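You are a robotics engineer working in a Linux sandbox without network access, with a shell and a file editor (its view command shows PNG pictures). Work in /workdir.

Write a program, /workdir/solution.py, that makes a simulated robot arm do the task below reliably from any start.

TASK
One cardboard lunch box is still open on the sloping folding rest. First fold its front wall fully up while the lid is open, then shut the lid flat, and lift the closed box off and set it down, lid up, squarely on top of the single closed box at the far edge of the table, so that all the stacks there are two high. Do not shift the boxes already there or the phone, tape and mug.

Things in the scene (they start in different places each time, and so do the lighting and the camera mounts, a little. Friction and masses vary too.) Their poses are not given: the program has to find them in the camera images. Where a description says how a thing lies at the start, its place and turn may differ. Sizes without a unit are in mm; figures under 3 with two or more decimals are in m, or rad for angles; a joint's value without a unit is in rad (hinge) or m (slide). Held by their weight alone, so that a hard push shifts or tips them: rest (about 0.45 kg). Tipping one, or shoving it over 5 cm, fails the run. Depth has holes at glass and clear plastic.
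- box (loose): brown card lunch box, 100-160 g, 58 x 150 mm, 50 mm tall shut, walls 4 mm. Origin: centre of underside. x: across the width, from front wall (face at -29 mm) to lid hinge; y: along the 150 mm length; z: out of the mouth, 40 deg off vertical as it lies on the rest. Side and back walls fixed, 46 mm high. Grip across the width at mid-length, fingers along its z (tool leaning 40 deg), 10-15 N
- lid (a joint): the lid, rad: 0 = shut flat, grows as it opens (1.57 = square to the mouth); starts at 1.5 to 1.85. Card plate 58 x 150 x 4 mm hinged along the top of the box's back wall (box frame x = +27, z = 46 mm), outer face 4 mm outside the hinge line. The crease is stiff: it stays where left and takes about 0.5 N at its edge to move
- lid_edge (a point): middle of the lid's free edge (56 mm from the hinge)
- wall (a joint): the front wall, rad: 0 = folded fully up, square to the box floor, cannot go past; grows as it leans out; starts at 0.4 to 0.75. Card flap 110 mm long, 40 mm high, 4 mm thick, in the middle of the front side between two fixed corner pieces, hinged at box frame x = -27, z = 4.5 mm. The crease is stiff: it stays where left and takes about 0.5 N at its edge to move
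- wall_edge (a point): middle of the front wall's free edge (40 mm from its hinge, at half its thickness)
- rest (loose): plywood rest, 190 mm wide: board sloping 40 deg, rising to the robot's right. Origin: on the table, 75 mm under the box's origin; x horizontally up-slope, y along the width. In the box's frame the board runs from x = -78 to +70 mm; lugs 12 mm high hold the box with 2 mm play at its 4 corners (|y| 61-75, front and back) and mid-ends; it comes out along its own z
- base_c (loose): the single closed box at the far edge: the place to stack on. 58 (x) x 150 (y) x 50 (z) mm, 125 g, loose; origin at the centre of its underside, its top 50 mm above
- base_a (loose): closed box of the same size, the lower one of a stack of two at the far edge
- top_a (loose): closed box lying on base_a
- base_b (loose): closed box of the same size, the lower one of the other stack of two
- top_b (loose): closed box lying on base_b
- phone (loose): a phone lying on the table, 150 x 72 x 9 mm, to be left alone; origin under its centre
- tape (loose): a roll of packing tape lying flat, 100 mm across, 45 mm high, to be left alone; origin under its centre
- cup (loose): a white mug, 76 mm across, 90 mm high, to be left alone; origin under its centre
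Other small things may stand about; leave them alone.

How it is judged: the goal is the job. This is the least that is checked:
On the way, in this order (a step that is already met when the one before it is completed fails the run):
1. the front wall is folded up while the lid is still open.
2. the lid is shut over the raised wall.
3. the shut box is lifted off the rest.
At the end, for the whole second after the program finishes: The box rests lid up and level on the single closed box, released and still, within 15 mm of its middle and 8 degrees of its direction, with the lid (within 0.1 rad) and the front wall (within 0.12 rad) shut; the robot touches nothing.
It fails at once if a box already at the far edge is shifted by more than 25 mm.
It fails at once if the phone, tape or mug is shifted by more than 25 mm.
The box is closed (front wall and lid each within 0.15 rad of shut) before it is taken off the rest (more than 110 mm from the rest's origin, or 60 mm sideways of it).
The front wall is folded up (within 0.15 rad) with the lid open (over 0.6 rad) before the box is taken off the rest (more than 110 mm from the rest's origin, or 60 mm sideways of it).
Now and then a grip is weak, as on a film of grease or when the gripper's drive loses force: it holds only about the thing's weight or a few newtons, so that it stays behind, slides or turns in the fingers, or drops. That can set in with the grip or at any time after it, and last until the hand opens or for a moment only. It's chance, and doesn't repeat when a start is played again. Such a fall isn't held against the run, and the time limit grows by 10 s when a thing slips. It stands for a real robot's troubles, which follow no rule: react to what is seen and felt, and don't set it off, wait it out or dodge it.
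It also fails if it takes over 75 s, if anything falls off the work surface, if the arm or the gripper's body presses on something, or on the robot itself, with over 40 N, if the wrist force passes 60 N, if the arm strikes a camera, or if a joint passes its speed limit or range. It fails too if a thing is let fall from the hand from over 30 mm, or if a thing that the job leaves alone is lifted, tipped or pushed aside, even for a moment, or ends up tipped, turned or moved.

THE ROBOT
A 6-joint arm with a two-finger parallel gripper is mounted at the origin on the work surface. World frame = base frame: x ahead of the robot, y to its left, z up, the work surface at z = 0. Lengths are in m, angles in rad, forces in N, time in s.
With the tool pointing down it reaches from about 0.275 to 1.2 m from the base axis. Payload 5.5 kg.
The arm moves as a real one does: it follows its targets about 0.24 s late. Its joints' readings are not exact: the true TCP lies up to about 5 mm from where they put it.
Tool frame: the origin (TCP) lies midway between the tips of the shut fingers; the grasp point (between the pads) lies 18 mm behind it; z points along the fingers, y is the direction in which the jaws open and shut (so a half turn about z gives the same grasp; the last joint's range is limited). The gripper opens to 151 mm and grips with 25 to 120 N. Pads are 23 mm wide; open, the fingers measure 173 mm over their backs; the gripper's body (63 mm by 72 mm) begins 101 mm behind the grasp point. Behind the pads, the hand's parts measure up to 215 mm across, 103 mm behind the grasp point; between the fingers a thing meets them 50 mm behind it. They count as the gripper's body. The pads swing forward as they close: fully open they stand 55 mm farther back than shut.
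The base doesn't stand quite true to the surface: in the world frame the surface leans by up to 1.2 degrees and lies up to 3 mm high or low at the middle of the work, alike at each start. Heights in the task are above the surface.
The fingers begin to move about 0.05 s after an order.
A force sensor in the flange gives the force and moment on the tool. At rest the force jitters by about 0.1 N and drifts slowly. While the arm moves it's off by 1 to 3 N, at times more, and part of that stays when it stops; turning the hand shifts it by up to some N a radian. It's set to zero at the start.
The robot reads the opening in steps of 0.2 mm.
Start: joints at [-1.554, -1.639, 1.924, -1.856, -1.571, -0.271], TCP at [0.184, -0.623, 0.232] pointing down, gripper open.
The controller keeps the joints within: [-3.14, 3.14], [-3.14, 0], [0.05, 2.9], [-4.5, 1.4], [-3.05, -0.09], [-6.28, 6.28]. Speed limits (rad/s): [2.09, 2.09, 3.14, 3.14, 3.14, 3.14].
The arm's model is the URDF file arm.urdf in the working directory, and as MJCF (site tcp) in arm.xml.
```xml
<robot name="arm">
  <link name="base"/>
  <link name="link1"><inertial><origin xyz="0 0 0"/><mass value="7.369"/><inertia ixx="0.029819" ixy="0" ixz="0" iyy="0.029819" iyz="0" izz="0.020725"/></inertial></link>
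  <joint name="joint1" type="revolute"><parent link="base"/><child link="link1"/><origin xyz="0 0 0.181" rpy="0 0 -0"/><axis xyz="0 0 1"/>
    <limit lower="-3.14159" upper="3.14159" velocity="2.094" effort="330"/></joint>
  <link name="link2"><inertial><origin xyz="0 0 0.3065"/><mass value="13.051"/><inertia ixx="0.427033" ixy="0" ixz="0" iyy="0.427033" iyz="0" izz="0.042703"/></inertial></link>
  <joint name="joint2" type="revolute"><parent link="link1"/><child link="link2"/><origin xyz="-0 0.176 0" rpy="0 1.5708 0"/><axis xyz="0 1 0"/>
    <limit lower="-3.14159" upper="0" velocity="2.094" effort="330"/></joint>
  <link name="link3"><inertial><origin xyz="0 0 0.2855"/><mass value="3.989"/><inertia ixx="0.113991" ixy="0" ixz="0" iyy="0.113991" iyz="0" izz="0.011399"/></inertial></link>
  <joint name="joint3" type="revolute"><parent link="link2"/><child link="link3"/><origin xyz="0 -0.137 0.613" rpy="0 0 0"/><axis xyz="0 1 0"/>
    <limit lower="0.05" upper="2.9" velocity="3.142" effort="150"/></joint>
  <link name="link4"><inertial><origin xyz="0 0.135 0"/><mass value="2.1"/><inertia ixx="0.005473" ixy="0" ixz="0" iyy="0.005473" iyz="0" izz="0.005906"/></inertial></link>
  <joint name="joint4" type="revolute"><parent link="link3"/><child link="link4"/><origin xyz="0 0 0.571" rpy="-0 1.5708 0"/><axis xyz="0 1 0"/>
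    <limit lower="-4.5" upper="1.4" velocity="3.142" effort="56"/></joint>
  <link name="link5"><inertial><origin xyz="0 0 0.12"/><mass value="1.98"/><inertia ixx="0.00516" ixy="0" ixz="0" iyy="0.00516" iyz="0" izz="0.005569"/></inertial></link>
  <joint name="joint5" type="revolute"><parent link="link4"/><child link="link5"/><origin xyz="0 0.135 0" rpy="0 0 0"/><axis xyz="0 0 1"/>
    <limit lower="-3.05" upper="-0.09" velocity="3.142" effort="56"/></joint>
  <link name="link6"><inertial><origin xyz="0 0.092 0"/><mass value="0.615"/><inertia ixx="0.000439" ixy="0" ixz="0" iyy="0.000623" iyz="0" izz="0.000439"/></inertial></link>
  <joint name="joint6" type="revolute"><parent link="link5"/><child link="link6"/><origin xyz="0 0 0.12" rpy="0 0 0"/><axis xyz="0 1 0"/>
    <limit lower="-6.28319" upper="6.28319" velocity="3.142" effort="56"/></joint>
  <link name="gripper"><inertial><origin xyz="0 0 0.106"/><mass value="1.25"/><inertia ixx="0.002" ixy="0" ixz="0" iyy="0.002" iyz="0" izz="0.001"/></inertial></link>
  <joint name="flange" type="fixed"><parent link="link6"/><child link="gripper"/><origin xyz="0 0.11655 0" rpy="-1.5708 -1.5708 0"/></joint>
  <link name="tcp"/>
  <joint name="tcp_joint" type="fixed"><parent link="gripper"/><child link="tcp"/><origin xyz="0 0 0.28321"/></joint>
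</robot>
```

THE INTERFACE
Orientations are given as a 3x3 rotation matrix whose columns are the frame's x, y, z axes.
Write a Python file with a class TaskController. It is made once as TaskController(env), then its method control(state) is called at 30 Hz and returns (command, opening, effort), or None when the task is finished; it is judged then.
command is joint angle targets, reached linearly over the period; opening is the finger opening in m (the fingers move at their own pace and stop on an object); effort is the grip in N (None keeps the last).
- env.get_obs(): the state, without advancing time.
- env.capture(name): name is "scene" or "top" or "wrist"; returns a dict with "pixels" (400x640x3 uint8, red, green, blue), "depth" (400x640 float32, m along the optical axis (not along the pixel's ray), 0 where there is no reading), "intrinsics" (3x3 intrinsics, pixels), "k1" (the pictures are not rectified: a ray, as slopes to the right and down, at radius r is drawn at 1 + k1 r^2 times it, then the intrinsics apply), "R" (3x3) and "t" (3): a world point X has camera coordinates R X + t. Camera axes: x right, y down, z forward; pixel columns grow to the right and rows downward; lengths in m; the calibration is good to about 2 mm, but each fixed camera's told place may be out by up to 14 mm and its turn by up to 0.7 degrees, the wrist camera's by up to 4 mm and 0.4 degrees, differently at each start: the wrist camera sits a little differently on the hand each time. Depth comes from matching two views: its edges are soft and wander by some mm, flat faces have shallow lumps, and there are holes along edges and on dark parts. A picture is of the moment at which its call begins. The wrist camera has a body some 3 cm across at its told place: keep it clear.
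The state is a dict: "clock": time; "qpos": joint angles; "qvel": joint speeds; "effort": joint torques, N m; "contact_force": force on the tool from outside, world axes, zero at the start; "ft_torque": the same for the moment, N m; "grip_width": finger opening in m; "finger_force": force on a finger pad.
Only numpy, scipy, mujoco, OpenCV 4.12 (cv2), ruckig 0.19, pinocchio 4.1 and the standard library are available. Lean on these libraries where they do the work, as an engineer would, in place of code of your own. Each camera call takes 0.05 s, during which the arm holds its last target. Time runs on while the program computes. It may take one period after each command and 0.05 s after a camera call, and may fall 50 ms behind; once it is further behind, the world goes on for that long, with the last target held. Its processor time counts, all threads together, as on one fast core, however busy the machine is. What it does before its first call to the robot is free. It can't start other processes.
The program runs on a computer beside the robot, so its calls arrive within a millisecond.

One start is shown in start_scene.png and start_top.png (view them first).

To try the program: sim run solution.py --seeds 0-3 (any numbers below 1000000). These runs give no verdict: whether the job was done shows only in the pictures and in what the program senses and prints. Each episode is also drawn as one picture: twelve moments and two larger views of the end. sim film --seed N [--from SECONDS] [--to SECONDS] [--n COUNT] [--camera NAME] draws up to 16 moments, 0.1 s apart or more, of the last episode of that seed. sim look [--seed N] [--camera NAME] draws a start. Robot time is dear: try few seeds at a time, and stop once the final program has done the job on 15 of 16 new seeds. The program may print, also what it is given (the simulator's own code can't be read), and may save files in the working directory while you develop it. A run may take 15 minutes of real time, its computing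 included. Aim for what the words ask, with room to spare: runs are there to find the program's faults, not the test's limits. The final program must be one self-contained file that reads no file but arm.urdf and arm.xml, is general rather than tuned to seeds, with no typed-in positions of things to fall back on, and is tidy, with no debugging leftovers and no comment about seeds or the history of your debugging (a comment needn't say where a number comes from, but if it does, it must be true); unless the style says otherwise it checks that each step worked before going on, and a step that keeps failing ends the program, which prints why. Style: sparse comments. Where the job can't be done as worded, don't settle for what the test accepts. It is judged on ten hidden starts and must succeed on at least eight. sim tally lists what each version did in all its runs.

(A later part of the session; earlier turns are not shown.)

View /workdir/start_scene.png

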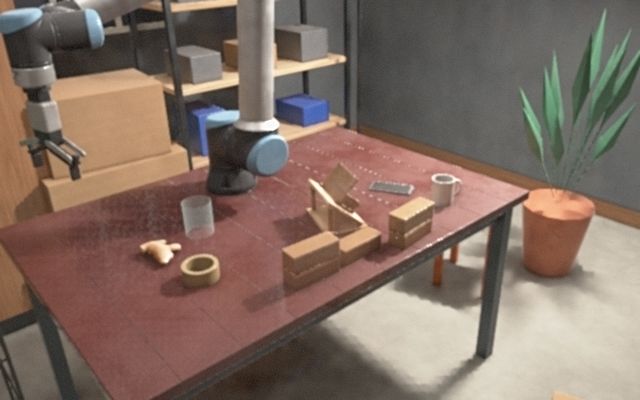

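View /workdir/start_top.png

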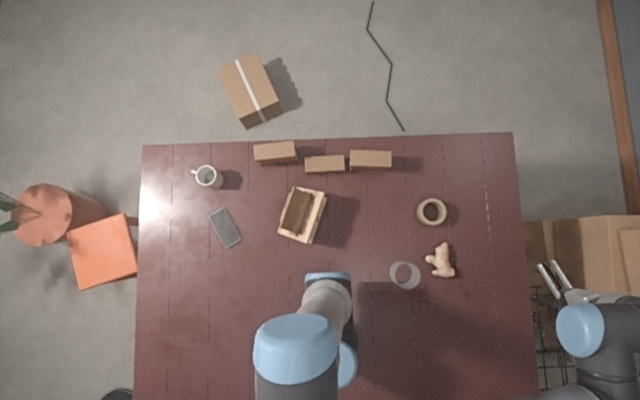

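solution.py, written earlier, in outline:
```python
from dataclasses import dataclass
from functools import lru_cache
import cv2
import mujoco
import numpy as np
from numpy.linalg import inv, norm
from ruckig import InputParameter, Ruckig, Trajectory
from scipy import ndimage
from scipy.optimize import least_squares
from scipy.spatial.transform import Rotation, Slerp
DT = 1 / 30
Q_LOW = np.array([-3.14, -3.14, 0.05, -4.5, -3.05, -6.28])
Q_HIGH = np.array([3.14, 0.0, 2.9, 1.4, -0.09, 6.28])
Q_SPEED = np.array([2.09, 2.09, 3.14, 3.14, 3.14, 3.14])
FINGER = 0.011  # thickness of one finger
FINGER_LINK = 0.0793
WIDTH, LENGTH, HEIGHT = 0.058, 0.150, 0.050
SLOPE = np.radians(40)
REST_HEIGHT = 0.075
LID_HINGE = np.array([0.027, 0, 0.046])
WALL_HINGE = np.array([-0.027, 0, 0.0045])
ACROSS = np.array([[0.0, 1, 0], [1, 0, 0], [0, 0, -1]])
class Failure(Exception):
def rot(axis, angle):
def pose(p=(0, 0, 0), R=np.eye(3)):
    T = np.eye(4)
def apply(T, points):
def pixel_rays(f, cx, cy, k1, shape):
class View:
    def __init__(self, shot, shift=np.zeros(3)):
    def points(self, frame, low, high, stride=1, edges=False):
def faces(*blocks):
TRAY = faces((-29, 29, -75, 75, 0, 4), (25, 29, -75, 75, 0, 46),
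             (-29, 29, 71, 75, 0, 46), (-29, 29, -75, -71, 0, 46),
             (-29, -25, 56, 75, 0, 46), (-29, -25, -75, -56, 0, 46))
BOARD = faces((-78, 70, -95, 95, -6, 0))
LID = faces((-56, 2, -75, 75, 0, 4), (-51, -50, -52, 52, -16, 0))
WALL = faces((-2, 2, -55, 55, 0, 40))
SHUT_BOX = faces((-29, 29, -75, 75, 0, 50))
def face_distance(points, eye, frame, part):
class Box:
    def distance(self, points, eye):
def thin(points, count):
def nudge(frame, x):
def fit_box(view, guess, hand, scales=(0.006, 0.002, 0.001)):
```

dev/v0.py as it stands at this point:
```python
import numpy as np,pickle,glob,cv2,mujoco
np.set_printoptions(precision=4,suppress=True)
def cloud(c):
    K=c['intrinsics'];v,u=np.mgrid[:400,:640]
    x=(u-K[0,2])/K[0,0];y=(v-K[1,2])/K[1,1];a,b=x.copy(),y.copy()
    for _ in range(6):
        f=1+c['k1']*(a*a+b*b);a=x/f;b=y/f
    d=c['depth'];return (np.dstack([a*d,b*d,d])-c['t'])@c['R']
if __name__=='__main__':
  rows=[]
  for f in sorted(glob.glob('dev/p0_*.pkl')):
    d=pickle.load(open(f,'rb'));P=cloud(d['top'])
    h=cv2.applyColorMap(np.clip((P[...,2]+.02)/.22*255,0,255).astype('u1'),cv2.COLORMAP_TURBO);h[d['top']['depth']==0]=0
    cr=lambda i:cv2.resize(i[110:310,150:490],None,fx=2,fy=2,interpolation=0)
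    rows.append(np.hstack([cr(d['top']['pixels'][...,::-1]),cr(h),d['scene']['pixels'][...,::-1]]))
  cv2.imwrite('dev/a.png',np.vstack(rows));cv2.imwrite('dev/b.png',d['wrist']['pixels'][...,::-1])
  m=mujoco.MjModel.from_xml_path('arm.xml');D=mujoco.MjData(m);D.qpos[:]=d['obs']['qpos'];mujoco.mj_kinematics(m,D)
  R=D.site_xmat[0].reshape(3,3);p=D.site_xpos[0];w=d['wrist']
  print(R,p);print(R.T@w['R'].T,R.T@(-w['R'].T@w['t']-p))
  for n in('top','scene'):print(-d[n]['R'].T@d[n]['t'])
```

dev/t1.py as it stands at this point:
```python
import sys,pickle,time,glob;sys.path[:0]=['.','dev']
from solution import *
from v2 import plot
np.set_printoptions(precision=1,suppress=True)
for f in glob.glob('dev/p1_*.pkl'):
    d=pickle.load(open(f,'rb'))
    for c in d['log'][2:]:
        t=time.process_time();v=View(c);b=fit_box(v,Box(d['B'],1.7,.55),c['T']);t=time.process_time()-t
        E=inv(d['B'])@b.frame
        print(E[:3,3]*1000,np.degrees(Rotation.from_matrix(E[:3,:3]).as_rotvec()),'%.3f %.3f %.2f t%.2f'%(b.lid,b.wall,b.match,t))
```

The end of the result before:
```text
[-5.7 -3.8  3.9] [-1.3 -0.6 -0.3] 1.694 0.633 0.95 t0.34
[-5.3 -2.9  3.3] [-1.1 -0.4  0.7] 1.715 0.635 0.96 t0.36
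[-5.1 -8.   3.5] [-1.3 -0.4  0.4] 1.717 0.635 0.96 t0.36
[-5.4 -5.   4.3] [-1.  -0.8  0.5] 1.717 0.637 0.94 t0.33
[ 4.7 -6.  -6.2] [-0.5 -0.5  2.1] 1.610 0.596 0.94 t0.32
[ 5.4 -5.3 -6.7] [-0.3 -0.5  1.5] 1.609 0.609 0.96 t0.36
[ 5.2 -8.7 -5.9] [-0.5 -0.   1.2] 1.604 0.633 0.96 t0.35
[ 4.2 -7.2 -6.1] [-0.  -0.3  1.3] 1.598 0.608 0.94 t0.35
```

```bash
cd /workdir; cp solution.py dev/head.py; cat >> solution.py <<'E'


def fit_plane(points, tolerances):
    """Coefficients (a, b, c) of z = a x + b y + c, dropping outliers in stages."""
    A = np.c_[points[:, :2], np.ones(len(points))]
    plane = np.array([0, 0, np.median(points[:, 2])])
    for tolerance in tolerances:
        near = np.abs(A @ plane - points[:, 2]) < tolerance
        plane = np.linalg.lstsq(A[near], points[near, 2], rcond=None)[0]
    return plane


def plane_frame(plane):
    tilt = Rotation.align_vectors([[-plane[0], -plane[1], 1]], [[0, 0, 1]])[0]
    return pose((0, 0, plane[2]), tilt.as_matrix())


def blobs(mask, least):
    labels, count = ndimage.label(mask)
    return [labels == i for i in np.flatnonzero(np.bincount(labels.ravel()) >= least) if i]


def rectangle(points):
    """Frame (x across, y along), width and length of the rectangle round the points."""
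    (x, y), (width, length), angle = cv2.minAreaRect(points[:, :2].astype(np.float32))
    if width > length:
        width, length, angle = length, width, angle + 90
    return pose((x, y, 0), rot("z", np.radians((angle + 90) % 180 - 90))), width, length


def flat_patches(view, grid, height, tolerance, kernel, least):
    mask = (view.valid & (np.abs(grid[..., 2] - height) < tolerance)).astype(np.uint8)
    mask = cv2.morphologyEx(mask, cv2.MORPH_CLOSE, np.ones((3, 3), np.uint8))
    mask = cv2.morphologyEx(mask, cv2.MORPH_OPEN, np.ones((kernel, kernel), np.uint8))
    level = view.valid & (np.abs(grid[..., 2] - height) < tolerance)
    return [grid[blob & level] for blob in blobs(mask, least)]


def survey(view):
    """Rough frames of the table, the open box and the single box, from the top camera."""
    table = plane_frame(fit_plane(view.points(pose(), (0.15, -0.6, -0.05), (0.9, 0.6, 0.05), stride=3),
                                  (0.02, 0.01, 0.006, 0.005)))
    grid = apply(inv(table), view.grid)
    height = np.where(view.valid, grid[..., 2], -1)

    lids = []
    for blob in blobs(height > 0.135, 80):
        frame, _, length = rectangle(grid[blob])
        if 0.15 < height[blob].max() < 0.21 and 0.12 < length < 0.22:
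            lids.append((abs(np.percentile(height[blob], 95) - 0.168) + abs(length - LENGTH), frame))
    if not lids:
        raise Failure("no open box in sight")
    frame = min(lids, key=lambda lid: lid[0])[1]
    if frame[1, 0] > 0:  # the rest rises to the robot's right
        frame = frame @ pose(R=rot("z", np.pi))
    box = table @ frame @ pose((0.02, 0, REST_HEIGHT), rot("y", -SLOPE))

    singles = []
    for patch in flat_patches(view, grid, HEIGHT, 0.014, 7, 200):
        frame, width, length = rectangle(patch)
        if frame[0, 3] > box[0, 3]:
            singles.append((abs(width - WIDTH) + abs(length - LENGTH), frame))
    misfit, frame = min(singles, key=lambda single: single[0], default=(1, None))
    if misfit > 0.06:
        raise Failure("no single closed box in sight")
    return table, box, table @ frame


def locate_top(view, guess):
    """Frame of a shut box lying level near the guess, from the outline of its top; None if not there."""
    P = view.points(guess, (-0.02, -0.06, HEIGHT - 0.02), (0.02, 0.06, HEIGHT + 0.02))
    if len(P) < 300:
        return None
    top = np.median(P[:, 2])
    for patch in flat_patches(view, apply(inv(guess), view.grid), top, 0.005, 9, 1500):
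        frame, width, length = rectangle(patch)
        if norm(frame[:2, 3]) < 0.05 and abs(width - WIDTH) < 0.01 and abs(length - LENGTH) < 0.012:
            return guess @ frame @ pose((0, 0, top - HEIGHT))
    return None


def locate_held(view, hand, expected):
    """Pose in the hand of the held box, from its lid and the end nearest the camera; None if gone."""
    frame = hand @ expected
    P = view.points(frame, (-0.018, -0.03, 0.0), (0.018, 0.06, 0.09), stride=2)
    if len(P) < 200:
        return None
    lid = frame @ plane_frame(fit_plane(P, (0.03, 0.01, 0.004, 0.002)))
    P = view.points(lid, (-0.018, -0.03, -0.004), (0.018, 0.12, 0.004), edges=True)
    if len(P) < 800:
        return None
    end = np.percentile(P[:, 1], 99.5)
    return inv(hand) @ lid @ pose((0, end - LENGTH / 2, -HEIGHT))


# -------------------------------------------------------------------- motion

class Arm:
    def __init__(self):
        self.model = mujoco.MjModel.from_xml_path("arm.xml")
        self.data = mujoco.MjData(self.model)
        self.site = self.model.site("tcp").id

    def fk(self, q):
        self.data.qpos[:] = q
        mujoco.mj_kinematics(self.model, self.data)
        return pose(self.data.site_xpos[self.site], self.data.site_xmat[self.site].reshape(3, 3))

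    def ik(self, target, q):
        J = np.zeros((6, 6))
        for _ in range(100):
            T = self.fk(q)
            error = np.r_[target[:3, 3] - T[:3, 3], Rotation.from_matrix(target[:3, :3] @ T[:3, :3].T).as_rotvec()]
            if np.abs(error).max() < 2e-5:
                if (q > Q_LOW).all() and (q < Q_HIGH).all():
                    return q
                break
            mujoco.mj_comPos(self.model, self.data)
            mujoco.mj_jacSite(self.model, self.data, J[:3], J[3:], self.site)
            step = np.linalg.solve(J.T @ J + 1e-6 * np.eye(6), J.T @ error)
            q = q + step * min(1, 0.3 / np.abs(step).max())
        raise Failure("a pose is out of reach")


def profile(start, goal, speed, acceleration):
    """Jerk-limited rest-to-rest motion, one sample a period."""
    order = InputParameter(len(start))
    order.current_position, order.target_position = start, goal
    order.max_velocity, order.max_acceleration = speed, acceleration
    order.max_jerk = 8 * np.array(acceleration)
    path = Trajectory(len(start))
    Ruckig(len(start)).calculate(order, path)
    for t in np.arange(DT, path.duration + DT, DT):
        yield np.array(path.at_time(min(t, path.duration))[0])


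def pad_setback(opening):
    return FINGER_LINK - np.sqrt(FINGER_LINK ** 2 - (opening / 2) ** 2)


def tool(frame, x, y, z, lean=0.0):
    return frame @ pose((x, y, z), rot("y", lean) @ ACROSS)


class TaskController:
    def __init__(self, env):
        self.env = env
        self.arm = Arm()
        self.state = env.get_obs()
        self.q = np.array(self.state["qpos"])
        self.opening, self.effort = 0.0, 25.0
        self.camera_shift = np.zeros(3)
        self.steps = self.job()

    def control(self, state):
        self.state = state
        try:
            next(self.steps)
        except StopIteration:
            return None
        except Failure as failure:
            print("Stopped:", failure)
            return None
        return self.q, self.opening, self.effort

    @property
    def hand(self):
        return self.arm.fk(self.state["qpos"])

    def look(self):
        self.state = self.env.get_obs()
        return View(self.env.capture("wrist"), self.hand[:3, :3] @ self.camera_shift)

    def wait(self, seconds):
        for _ in range(round(seconds / DT)):
            yield

    def settle(self):
        for _ in range(30):
            yield
            if np.abs(self.q - self.state["qpos"]).max() < 0.001 and np.abs(self.state["qvel"]).max() < 0.008:
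                return

    def swing(self, target):
        for self.q in profile(self.q, self.arm.ik(target, self.q), 0.6 * Q_SPEED, [2.5] * 6):
            yield

    def glide(self, *targets, speed=0.2, acceleration=0.6, stop=None):
        """Follow straight lines through the targets. If stop() turns true, halt there and return True."""
        path = np.array([self.arm.fk(self.q), *targets])
        turns = Rotation.from_matrix(path[:, :3, :3])
        legs = np.hypot(norm(np.diff(path[:, :3, 3], axis=0), axis=1), 0.2 * (turns[1:] * turns[:-1].inv()).magnitude())
        marks = np.r_[0, np.cumsum(legs + 1e-9)]
        turn_at = Slerp(marks, turns)
        for (s,) in profile([0], marks[-1:], [speed], [acceleration]):
            s = np.clip(s, 0, marks[-1])
            position = [np.interp(s, marks, axis) for axis in path[:, :3, 3].T]
            self.q = self.arm.ik(pose(position, turn_at(s).as_matrix()), self.q)
            yield
            if stop and stop():
                return True
        return False

    def touch(self, target, force, speed=0.01):
        """Creep towards the target until it pushes back; return whether it did."""
        yield from self.settle()
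        direction = target[:3, 3] - self.hand[:3, 3]
        direction /= norm(direction)
        readings = []
        for _ in range(4):
            readings.append(self.state["contact_force"])
            yield
        zero = np.mean(readings, axis=0)

        def pressed():
            return (zero - self.state["contact_force"]) @ direction > force

        hit = yield from self.glide(target, speed=speed, stop=pressed)
        for _ in range(10):
            if hit:
                break
            yield
            hit = pressed()
        if hit:
            self.q = np.array(self.state["qpos"])
        return hit

    def fingers(self, opening, effort=None):
        self.opening, self.effort = opening, effort or self.effort
        yield from self.wait(0.2)
        widths = []
        while len(widths) < 4 or (np.ptp(widths[-4:]) > 0.0005 and len(widths) < 90):
            widths.append(self.state["grip_width"])
            yield

    # ---------------------------------------------------------------- the job

    def job(self):
        self.table, box, base = survey(View(self.env.capture("top")))
        self.box = Box(box, lid=1.7, wall=0.55)
        yield from self.find_base(base)
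        yield from self.swing(self.viewpoint())
        yield from self.inspect()
        yield from self.fold_wall()
        yield from self.shut_lid()
        yield from self.stack()

    def find_base(self, guess):
        yield from self.swing(tool(guess, 0, -0.035, 0.24))
        yield from self.settle()
        self.align_camera()
        self.base = locate_top(self.look(), guess)
        if self.base is None:
            raise Failure("the wrist camera cannot make out the single box")

    def align_camera(self):
        """Take out the wrist camera's sideways error by looking at the shut fingertips."""
        P = self.look().points(self.hand, (0, -0.02, -0.033), (0.02, 0.02, -0.008), edges=True)
        if len(P) > 200:
            self.camera_shift[1] -= np.percentile(P[:, 1], [3, 97]).mean()

    def viewpoint(self):
        return tool(self.box.frame, -0.07, -0.02, 0.125, lean=-0.3)

    def inspect(self):
        yield from self.settle()
        self.box = fit_box(self.look(), self.box, self.hand)
        if self.box.match < 0.7:
            raise Failure("the box does not lie on its rest as expected")

    def fold_wall(self):
        for attempt in range(3):
            B = self.box.frame
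            start = WALL_HINGE[0] - 0.04 * np.sin(self.box.wall) - FINGER - 0.012
            upright = -WIDTH / 2 - FINGER
            yield from self.glide(tool(B, start, 0, 0.075), tool(B, start, 0, 0.024), speed=0.15)
            yield from self.glide(tool(B, upright - 0.004, 0, 0.024), speed=0.04)
            yield from self.touch(tool(B, upright + 0.003 + 0.002 * attempt, 0, 0.024), force=2.0)
            yield from self.glide(tool(B, upright - 0.012, 0, 0.026), tool(B, upright - 0.015, 0, 0.06), self.viewpoint())
            yield from self.inspect()
            if self.box.wall < 0.06:
                return
        raise Failure("the front wall will not stay up")

    def shut_lid(self):
        for attempt in range(3):
            B, lid = self.box.frame, self.box.lid

            def on_lid(angle):
                radius = np.interp(angle, (0, 1.57), (0.040, 0.046))
                x, _, z = LID_HINGE + rot("y", angle) @ (-radius, 0, 0.004)
                return tool(B, x + FINGER, 0, z)

            behind = LID_HINGE[0] - 0.056 * np.cos(max(lid, 1.57)) + 0.004 + FINGER + 0.01
            yield from self.glide(tool(B, 0, 0, 0.13), tool(B, behind, 0, 0.125), tool(B, behind, 0, 0.092))
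            yield from self.glide(*map(on_lid, np.linspace(1.57, 0.15, 15)), speed=0.05)
            yield from self.touch(tool(B, -0.002, 0, HEIGHT - 0.006), force=2.5)
            yield from self.glide(tool(B, -0.002, 0, 0.08), self.viewpoint())
            yield from self.inspect()
            if self.box.lid < 0.05:
                return
        raise Failure("the lid will not stay shut")

    def stack(self):
        B = self.box.frame
        depth = 0.012 - pad_setback(WIDTH)
        self.opening = 0.09
        yield from self.glide(tool(B, 0, 0, 0.085))
        yield from self.glide(tool(B, 0, 0, depth), speed=0.1)
        yield from self.settle()
        yield from self.fingers(0.0, 12)
        held = inv(tool(pose(), 0, 0, depth))
        self.held = locate_held(self.look(), self.hand, held)
        yield from self.glide(tool(B, 0, 0, depth + 0.04), speed=0.08)
        yield from self.settle()
        self.held = locate_held(self.look(), self.hand, held)
        up = self.arm.fk(self.q)
        up[2, 3] += 0.06
        yield from self.glide(up, self.base @ pose((0, 0, 0.15)) @ inv(held), self.base @ pose((0, 0, 0.115)) @ inv(held))
        yield from self.settle()
        self.held = held = locate_held(self.look(), self.hand, held)
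        yield from self.glide(self.base @ pose((0, 0, HEIGHT + 0.006)) @ inv(held), speed=0.08)
        yield from self.touch(self.base @ pose((0, 0, HEIGHT - 0.006)) @ inv(held), force=2.0)
        yield from self.fingers(0.08)
        yield from self.glide(tool(self.base, 0, 0, 0.15), tool(self.base, 0, -0.035, 0.24))
        self.opening = 0.12
        yield from self.settle()
        self.final = locate_top(self.look(), self.base @ pose((0, 0, HEIGHT)))
E
cat > dev/wrap.py <<'E'

import pickle as _pk, sys as _sys
_Base=TaskController
def _fmt(T):
    return None if T is None else '%s %s'%((T[:3,3]*1000).round(1),np.degrees(Rotation.from_matrix(T[:3,:3]).as_rotvec()).round(1))
class _Env:
    def __init__(s,e,o): s.e=e;s.o=o
    def get_obs(s): return s.e.get_obs()
    def capture(s,n):
        c=s.e.capture(n); s.o.shots.append(dict(c,name=n,t_=s.o.state['clock'],q=s.o.state['qpos'])); return c
class TaskController(_Base):
    def __init__(s,env):
        np.set_printoptions(suppress=True); s.shots=[];s.rows=[];s.prev={}
        super().__init__(_Env(env,s))
    def control(s,st):
        try: r=super().control(st)
        except Exception:
            import traceback;traceback.print_exc(file=_sys.stdout);r=None
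        g=s.steps;ph=[]
        while g is not None and hasattr(g,'gi_code'): ph.append(g.gi_code.co_name); g=g.gi_yieldfrom
        s.rows.append(dict(st,ph='/'.join(ph[1:]),cmd=s.q.copy(),op=s.opening))
        for k in('base','box','held','final'):
            v=getattr(s,k,0)
            if v is not s.prev.get(k,0):
                s.prev[k]=v
                if k=='box':
                    if not hasattr(s,'B0') or s.B0[1]<.1: s.B0=(v.frame,v.match); print('  B',_fmt(v.frame))
                    print('%.1f box %s lid %.3f wall %.3f m %.2f'%(st['clock'],_fmt(inv(s.B0[0])@v.frame),v.lid,v.wall,v.match))
                elif k=='held': print('%.1f held'%st['clock'],_fmt(None if v is None else tool(pose(),0,0,0)@v),'w %.4f ff %.1f'%(st['grip_width'],st['finger_force']))
                elif k=='final': print('%.1f FINAL'%st['clock'],_fmt(None if v is None else inv(s.base)@v))
                else: print('%.1f base'%st['clock'],_fmt(v),s.camera_shift.round(4))
        if r is None:
            tag='%d_%d'%(s.base[0,3]*1000,s.base[1,3]*1000) if getattr(s,'base',None) is not None else 'x'
            print('log',tag); _pk.dump(dict(rows=s.rows,shots=s.shots,B=s.B0[0],base=getattr(s,'base',None)),open('/workdir/dev/log_%s.pkl'%tag,'wb'))
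        return r
E
cat > dev/go.sh <<'E'
cd /workdir; cat solution.py dev/wrap.py $2 > dev/run.py; sim run dev/run.py --seeds $1
E
cat > dev/t2.py <<'E'
import sys,pickle,time,glob;sys.path[:0]=['.','dev']
from solution import *
np.set_printoptions(precision=3,suppress=True)
for f in sorted(glob.glob('dev/p0_*.pkl')):
    t,b,s=survey(View(pickle.load(open(f,'rb'))['top']));print(b[:3,3],b[:3,0],s[:3,3],s[:3,0])
for f in glob.glob('dev/p1_*.pkl'):
    d=pickle.load(open(f,'rb'));t,b,s=survey(View(d['top']));print((inv(b)@fit_box(View(d['log'][4]),Box(b,1.7,.55),d['log'][4]['T']).frame)[:3,3])
    for c in d['log'][:2]: r=locate_top(View(c),s);print(None if r is None else (inv(s)@r)[:3,[0,3]].T.ravel())
E
python dev/t2.py
```

```text
[ 0.439 -0.089  0.09 ] [-0.22  -0.719  0.659] [0.622 0.005 0.011] [ 1.    -0.019 -0.011]
[0.434 0.031 0.082] [-0.257 -0.714  0.652] [0.651 0.108 0.004] [ 0.993 -0.114 -0.01 ]
[ 0.492 -0.075  0.087] [-0.252 -0.718  0.649] [0.617 0.293 0.009] [ 0.987  0.164 -0.004]
[0.545 0.158 0.068] [ 0.132 -0.755  0.642] [ 0.635 -0.019 -0.008] [ 1.    -0.016 -0.012]
[-0.008 -0.009 -0.013]
[ 0.997 -0.074 -0.    -0.003  0.006 -0.013]
[ 0.998 -0.07  -0.    -0.002  0.007 -0.013]
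[ 0.008 -0.013 -0.018]
[ 1.    -0.012  0.    -0.015 -0.009 -0.008]
[ 1.    -0.009 -0.    -0.015 -0.009 -0.008]
```

```bash
cd /workdir; bash dev/go.sh 0-1
```

```text
seed 0: ran (37.75 s, 1.1 s of it while the program computed)
  peaks (forces smoothed over 0.04 s; joint_speed as a share of its limit): {'wrist_N': 10.66, 'joint_speed': 0.6}
  printed:
      B [437.   29.8  82.3] [ -39.1  -26.7 -104.7]
    0.0 box [0. 0. 0.] [ 0. -0. -0.] lid 1.700 wall 0.550 m 0.00
    2.4 base [634.6  99.8  -3.9] [-0.5  0.6 -7.8] [ 0.     -0.0001  0.    ]
      B [417.4  17.4  73.4] [ -39.3  -25.7 -105.3]
    5.3 box [ 0. -0.  0.] [-0. -0.  0.] lid 1.603 wall 0.645 m 0.97
    11.3 box [ 6.8  0.7 -5.7] [-0.1 -0.   0.2] lid 1.602 wall 0.171 m 0.96
    17.0 box [ 7.3  0.9 -6.1] [ 0.1 -0.   0.2] lid 1.605 wall 0.011 m 0.97
    23.6 box [ 7.5  9.6 -6.2] [-0.1 -0.4  0.1] lid -0.004 wall 0.013 m 0.98
    26.9 held [-0.1 -8.4 -6.4] [ 0.1  0.2 -0. ] w 0.0573 ff 26.1
    28.1 held [-0.  -8.2 -6.4] [0.2 0.  0. ] w 0.0573 ff 26.4
    31.7 held [-0.  -8.4 -6.5] [0.2 0.  0. ] w 0.0573 ff 26.5
    36.4 FINAL [-0.8 -0.6 50.1] [ 0.   0.  -0.2]
    log 634_99
seed 1: ran (37.94 s, 0.99 s of it while the program computed)
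  peaks (forces smoothed over 0.04 s; joint_speed as a share of its limit): {'wrist_N': 8.1, 'joint_speed': 0.6}
  printed:
      B [547.8 159.3  67.7] [-27.8 -32.9 -74.8]
    0.0 box [-0.  0.  0.] [-0. -0.  0.] lid 1.700 wall 0.550 m 0.00
    2.4 base [640.7 -43.3  -3.5] [-0.1  0.7  0.6] [0.     0.0031 0.    ]
      B [545.2 147.7  76.5] [-40.7 -46.4 -71.5]
    5.4 box [-0.  0.  0.] [-0. -0. -0.] lid 0.350 wall 0.798 m 0.90
    11.4 box [  7.2   3.9 -21.6] [-0.  16.7  0.2] lid 0.600 wall 0.500 m 0.96
    17.6 box [ 10.    7.8 -27.9] [ 0.2 16.9  0. ] lid 0.602 wall 0.045 m 0.96
    24.1 box [ 10.2   9.3 -28.1] [ 0.1 16.8  0.2] lid 0.004 wall 0.035 m 0.98
    27.4 held [-0.1 -7.5 -6.4] [ 0.3  0.1 -0. ] w 0.0573 ff 26.4
    28.7 held [-0.  -7.4 -6.4] [0.3 0.  0. ] w 0.0573 ff 26.5
    32.0 held [ 0.  -7.6 -6.4] [ 0.3 -0.1 -0. ] w 0.0573 ff 26.6
    36.6 FINAL [-1.  -1.1 50.5] [-0.   0.  -0.4]
    log 640_-43
seed 0 drawn, picture: /workdir/pics/film_8_0.png
seed 1 drawn, picture: /workdir/pics/film_8_1.png
2 run
```

View /workdir/pics/film_8_1.png

```bash
cd /workdir; cat > dev/lg.py <<'E'
import sys,pickle;sys.path[:0]=['.','dev']
from solution import *
np.set_printoptions(precision=1,suppress=True,linewidth=200)
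d=pickle.load(open('dev/log_%s.pkl'%sys.argv[1],'rb'));a=Arm();B=d['base'] if len(sys.argv)>5 else d['B']
for r in d['rows'][::int(sys.argv[4])]:
    if float(sys.argv[2])<r['clock']<float(sys.argv[3]):
        print('%.2f'%r['clock'],(inv(B)@a.fk(r['cmd']))[:3,3]*1000,(inv(B)@a.fk(r['qpos']))[:3,3]*1000,'F',r['contact_force']@B[:3,:3],'M',r['ft_torque']@B[:3,:3]*100,'%.1f %.1f'%(r['grip_width']*1000,r['finger_force']),r['ph'])
E
cat > dev/sh.py <<'E'
import sys,pickle,cv2,numpy as np
d=pickle.load(open('dev/log_%s.pkl'%sys.argv[1],'rb'));S=d['shots']
if len(sys.argv)>2: S=[s for s in S if float(sys.argv[2])<=s['t_']<=float(sys.argv[3])]
S=S[::max(1,-(-len(S)//12))]
ims=[cv2.putText(s['pixels'][...,::-1].copy(),'%.1f'%s['t_'],(5,25),0,.8,(0,255,255),2) for s in S]
while len(ims)%3: ims.append(ims[0]*0)
cv2.imwrite('dev/a.png',np.vstack([np.hstack(ims[i:i+3]) for i in range(0,len(ims),3)]))
E
python dev/lg.py 634_99 6 10.5 2; python dev/sh.py 640_-43
```

View /workdir/dev/a.png

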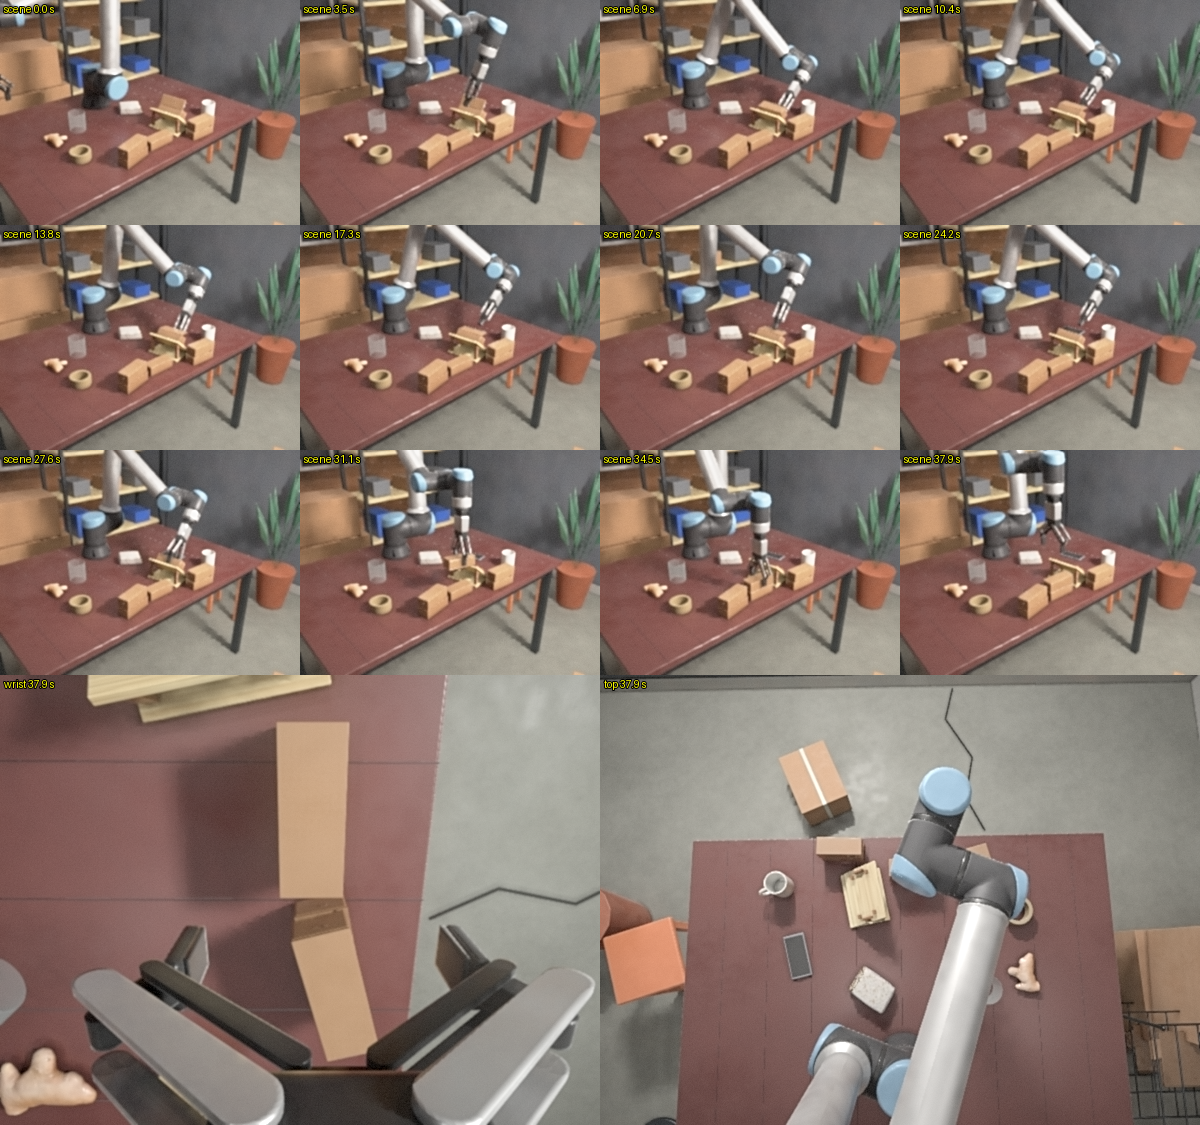

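```text
6.01 [-77.7  -6.1 123.3] [-79.1  -8.2 139.9] F [ 1.9 -6.  -5.1] M [-24.7 264.1   2.4] -0.0 0.0 fold_wall/glide
6.08 [-77.1  -5.2 115.9] [-78.9  -7.8 136.7] F [ 1.8 -6.1 -5. ] M [-23.5 262.9   4.2] -0.0 0.0 fold_wall/glide
6.14 [-76.6  -4.2 108.5] [-78.5  -7.3 132.2] F [ 2.5 -6.1 -5. ] M [-22.2 255.1   3.8] -0.0 0.0 fold_wall/glide
6.21 [-76.   -3.3 101.2] [-78.1  -6.6 126.7] F [ 3.1 -5.8 -5.7] M [-20.3 248.8   4.2] -0.0 0.0 fold_wall/glide
6.28 [-75.5  -2.4  93.8] [-77.5  -5.9 120.5] F [ 2.5 -6.4 -5.1] M [-21.1 243.2   4.2] -0.0 0.0 fold_wall/glide
6.34 [-74.9  -1.4  86.4] [-77.   -5.1 113.8] F [ 2.6 -5.7 -5.2] M [-19.7 235.9   3.5] -0.0 0.0 fold_wall/glide
6.41 [-74.3  -0.5  79.1] [-76.4  -4.3 106.8] F [ 2.6 -5.9 -5.3] M [-18.6 225.5   3.5] -0.0 0.0 fold_wall/glide
6.47 [-74.   -0.   70.5] [-75.8  -3.4  99.7] F [ 2.6 -6.5 -4.4] M [-18.7 219.8   4. ] -0.0 0.0 fold_wall/glide
6.54 [-74.   -0.   60.5] [-75.3  -2.5  92.4] F [ 3.7 -6.2 -5.2] M [-16.9 203.2   3.9] -0.0 0.0 fold_wall/glide
6.61 [-74.   -0.   50.5] [-74.8  -1.6  84.9] F [ 3.1 -5.8 -4.8] M [-15.9 191.1   4.9] -0.0 0.0 fold_wall/glide
6.67 [-74.   -0.   40.9] [-74.5  -0.9  76.7] F [ 3.4 -5.8 -4.1] M [-16.6 189.7   4.6] -0.0 0.0 fold_wall/glide
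6.74 [-74.   -0.   32.9] [-74.3  -0.4  67.9] F [ 3.4 -6.2 -4.5] M [-17.9 188.3   4.9] -0.0 0.0 fold_wall/glide
6.81 [-74.   -0.   27.5] [-74.3  -0.1  58.8] F [ 3.1 -5.3 -5.5] M [-17.4 190.    6. ] -0.0 0.0 fold_wall/glide
6.88 [-74.   -0.   24.7] [-74.2   0.   50.1] F [ 3.1 -5.6 -4.5] M [-17.5 190.8   5.6] -0.0 0.0 fold_wall/glide
6.94 [-74.  -0.  24.] [-74.2   0.   42.4] F [ 2.8 -5.8 -5.1] M [-17.1 189.7   6. ] -0.0 0.0 fold_wall/glide
7.01 [-74.  -0.  24.] [-74.2  -0.   36.2] F [ 3.  -5.6 -5.8] M [-17.4 190.    5. ] -0.0 0.0 fold_wall/glide
7.08 [-73.2  -0.   24. ] [-74.1   0.   31.8] F [ 2.7 -5.8 -4.9] M [-17.6 191.4   5.6] -0.0 0.0 fold_wall/glide
7.14 [-71.  -0.  24.] [-74.   -0.   28.9] F [ 2.7 -6.  -4.2] M [-19.4 193.7   5.3] -0.0 0.0 fold_wall/glide
7.21 [-68.4  -0.   24. ] [-73.7  -0.1  27. ] F [ 2.  -6.  -4.7] M [-16.2 196.5   6.3] -0.0 0.0 fold_wall/glide
7.28 [-65.7  -0.   24. ] [-72.8  -0.1  25.8] F [ 1.5 -5.3 -5.1] M [-16.3 196.5   4.6] -0.0 0.0 fold_wall/glide
7.34 [-63.  -0.  24.] [-71.4  -0.   25.1] F [ 2.3 -5.1 -5.3] M [-16.7 193.4   5.6] -0.0 0.0 fold_wall/glide
7.41 [-60.4  -0.   24. ] [-69.5  -0.   24.7] F [ 2.3 -5.8 -5. ] M [-17.6 193.7   5.3] -0.0 0.0 fold_wall/glide
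7.47 [-57.7  -0.   24. ] [-67.4  -0.   24.4] F [ 1.7 -5.2 -5.2] M [-14.8 193.6   5.8] -0.0 0.0 fold_wall/glide
7.54 [-55.  -0.  24.] [-65.   -0.   24.2] F [ 1.1 -5.5 -4.3] M [-17.3 193.8   4.9] -0.0 0.0 fold_wall/glide
7.61 [-52.4  -0.   24. ] [-62.6   0.   24.2] F [ 1.5 -5.6 -5. ] M [-17.  193.2   5.8] -0.0 0.0 fold_wall/glide
7.67 [-49.7  -0.   24. ] [-60.1   0.   24.2] F [ 0.5 -6.  -4.2] M [-17.8 241.4   6.6] -0.0 0.6 fold_wall/glide
7.74 [-47.  -0.  24.] [-57.5   0.1  24.1] F [ 0.3 -5.8 -4. ] M [-17.5 241.7   6.9] -0.0 0.6 fold_wall/glide
7.81 [-44.8  -0.   24. ] [-54.9   0.1  24.1] F [ 0.4 -5.3 -4.6] M [-16.  235.7   6.2] -0.0 0.6 fold_wall/glide
7.88 [-44.  -0.  24.] [-52.3   0.1  24.1] F [ 0.5 -5.6 -3.7] M [-17.2 236.1   5.2] -0.0 0.6 fold_wall/glide
7.94 [-44.  -0.  24.] [-49.8   0.1  24.1] F [ 1.1 -5.8 -4.1] M [-17.9 231.4   6.5] -0.0 0.6 fold_wall/glide
8.01 [-44.  -0.  24.] [-47.9   0.1  24.1] F [ 1.6 -5.9 -4.2] M [-19.1 228.4   7.1] -0.0 0.6 fold_wall/touch/settle
8.07 [-44.  -0.  24.] [-46.5   0.1  24.1] F [ 0.6 -5.4 -3.6] M [-17.3 231.6   6. ] -0.0 0.5 fold_wall/touch/settle
8.14 [-44.  -0.  24.] [-45.6   0.1  24.1] F [ 1.3 -5.7 -3.6] M [-16.1 231.7   6.2] -0.0 0.5 fold_wall/touch/settle
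8.21 [-44.  -0.  24.] [-45.    0.1  24.1] F [ 1.3 -5.8 -3.6] M [-14.5 231.2   6.4] -0.0 0.5 fold_wall/touch/settle
8.28 [-44.  -0.  24.] [-44.6   0.1  24.1] F [ 1.  -5.5 -3.9] M [-16.3 230.3   6.4] -0.0 0.5 fold_wall/touch
8.34 [-44.  -0.  24.] [-44.4   0.1  24.1] F [ 1.7 -6.  -3.4] M [-16.2 230.2   6.4] -0.0 0.5 fold_wall/touch
8.41 [-44.  -0.  24.] [-44.3   0.1  24.1] F [ 1.6 -5.9 -4. ] M [-16.5 230.7   6.1] -0.0 0.5 fold_wall/touch/glide
8.47 [-43.5  -0.   24. ] [-44.2   0.1  24.1] F [ 1.6 -5.7 -3.6] M [-16.7 230.8   5.8] -0.0 0.5 fold_wall/touch/glide
8.54 [-42.8  -0.   24. ] [-44.1   0.1  24.1] F [ 1.3 -5.6 -3.6] M [-15.8 232.9   5.5] -0.0 0.5 fold_wall/touch/glide
8.61 [-42.1  -0.   24. ] [-43.9   0.1  24.1] F [ 1.5 -5.8 -4.1] M [-16.7 231.8   6.9] -0.0 0.5 fold_wall/touch/glide
8.68 [-41.5  -0.   24. ] [-43.6   0.1  24.1] F [ 1.3 -5.8 -4.3] M [-16.9 232.3   5.5] -0.0 0.5 fold_wall/touch/glide
8.74 [-40.8  -0.   24. ] [-43.1   0.1  24.1] F [ 1.5 -5.8 -3.9] M [-18.3 231.2   5.8] -0.0 0.5 fold_wall/touch/glide
8.81 [-40.1  -0.   24. ] [-42.6   0.1  24.1] F [ 1.3 -5.6 -3.9] M [-17.4 231.4   6.1] -0.0 0.5 fold_wall/touch/glide
8.88 [-39.5  -0.   24. ] [-42.    0.1  24.1] F [ 1.1 -5.8 -4.5] M [-18.5 228.7   6.3] -0.0 0.5 fold_wall/touch/glide
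8.94 [-38.8  -0.   24. ] [-41.4   0.   24.1] F [ 1.4 -5.7 -4.3] M [-17.5 227.    5.9] -0.0 0.5 fold_wall/touch/glide
9.01 [-38.1  -0.   24. ] [-40.8   0.   24.1] F [ 1.7 -5.9 -4.2] M [-19.1 224.8   5.3] -0.0 0.5 fold_wall/touch/glide
9.07 [-37.5  -0.   24. ] [-40.1   0.   24.1] F [ 1.9 -5.9 -4.5] M [-18.5 222.9   6.7] -0.0 0.4 fold_wall/touch/glide
9.14 [-37.  -0.  24.] [-39.5   0.   24.1] F [ 1.5 -5.9 -4.1] M [-19.  221.9   6.1] -0.0 0.4 fold_wall/touch/glide
9.21 [-37.  -0.  24.] [-38.8   0.   24.1] F [ 2.  -6.  -4.9] M [-18.5 220.3   5.9] -0.0 0.4 fold_wall/touch
9.28 [-37.  -0.  24.] [-38.2   0.   24.1] F [ 1.9 -6.  -3.7] M [-18.7 218.    6.3] -0.0 0.4 fold_wall/touch
9.34 [-37.  -0.  24.] [-37.8   0.   24.1] F [ 1.5 -5.5 -4.1] M [-17.8 217.6   5.8] -0.0 0.4 fold_wall/touch
9.41 [-37.  -0.  24.] [-37.5   0.   24.1] F [ 1.6 -6.  -4. ] M [-17.8 219.4   6.1] -0.0 0.4 fold_wall/touch
9.47 [-37.  -0.  24.] [-37.4   0.   24.1] F [ 1.5 -5.5 -4.1] M [-18.5 219.7   6.9] -0.0 0.4 fold_wall/touch
9.54 [-37.  -0.  24.] [-37.2   0.   24.1] F [ 1.3 -5.6 -4.5] M [-17.7 219.9   5.4] -0.0 0.4 fold_wall/glide
9.61 [-37.8  -0.   24.1] [-37.2   0.   24.1] F [ 1.6 -5.5 -4.4] M [-17.5 218.3   5.6] -0.0 0.4 fold_wall/glide
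9.68 [-40.6  -0.   24.5] [-37.2   0.   24.1] F [ 2.1 -5.8 -4.7] M [-17.3 212.1   6.1] -0.0 0.3 fold_wall/glide
9.74 [-46.1  -0.   25.2] [-37.5   0.   24.1] F [ 2.4 -6.1 -5.1] M [-16.9 201.    6.3] -0.0 0.2 fold_wall/glide
9.81 [-52.2  -0.   28.2] [-38.6  -0.   24.3] F [ 3.2 -5.5 -5.5] M [-16.2 198.8   4.7] -0.0 0.3 fold_wall/glide
9.88 [-53.1  -0.   38.9] [-41.1   0.   24.6] F [ 3.2 -5.8 -5.3] M [-18.  183.4   6.1] -0.0 0.0 fold_wall/glide
9.94 [-54.3  -0.   51.6] [-44.3  -0.1  26.1] F [ 2.5 -5.8 -6.3] M [-17.  189.9   4.5] -0.0 0.0 fold_wall/glide
10.01 [-55.8  -1.1  63.5] [-47.2  -0.2  30.1] F [ 2.  -6.6 -7.2] M [-20.8 192.1   6. ] -0.0 0.0 fold_wall/glide
10.07 [-58.   -4.   72.9] [-49.7  -0.1  36.9] F [ 2.4 -6.  -5.8] M [-16.  186.    5.5] -0.0 0.0 fold_wall/glide
10.14 [-60.2  -6.9  82.3] [-51.8  -0.2  45.4] F [ 2.6 -5.4 -5.7] M [-10.9 177.5   4.9] -0.0 0.0 fold_wall/glide
10.21 [-62.3  -9.8  91.8] [-53.9  -1.3  54.5] F [ 3.2 -6.4 -5.8] M [-13.1 181.6   5.5] -0.0 0.0 fold_wall/glide
10.28 [-64.5 -12.6 101.1] [-56.   -3.   63.7] F [ 4.2 -5.6 -6.3] M [-12.8 190.8   3.5] -0.0 0.0 fold_wall/glide
10.34 [-66.4 -15.2 109.4] [-58.1  -5.2  72.9] F [ 3.2 -5.7 -6.4] M [-16.3 202.3   4.1] -0.0 0.0 fold_wall/glide
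10.41 [-67.9 -17.3 116.1] [-60.2  -7.7  82.1] F [ 2.9 -6.5 -5.2] M [-15.5 215.9   2.5] -0.0 0.0 fold_wall/glide
10.47 [-69.  -18.7 120.9] [-62.3 -10.3  91. ] F [ 2.5 -5.1 -5. ] M [-17.4 230.1   2.6] -0.0 0.0 fold_wall/glide
```

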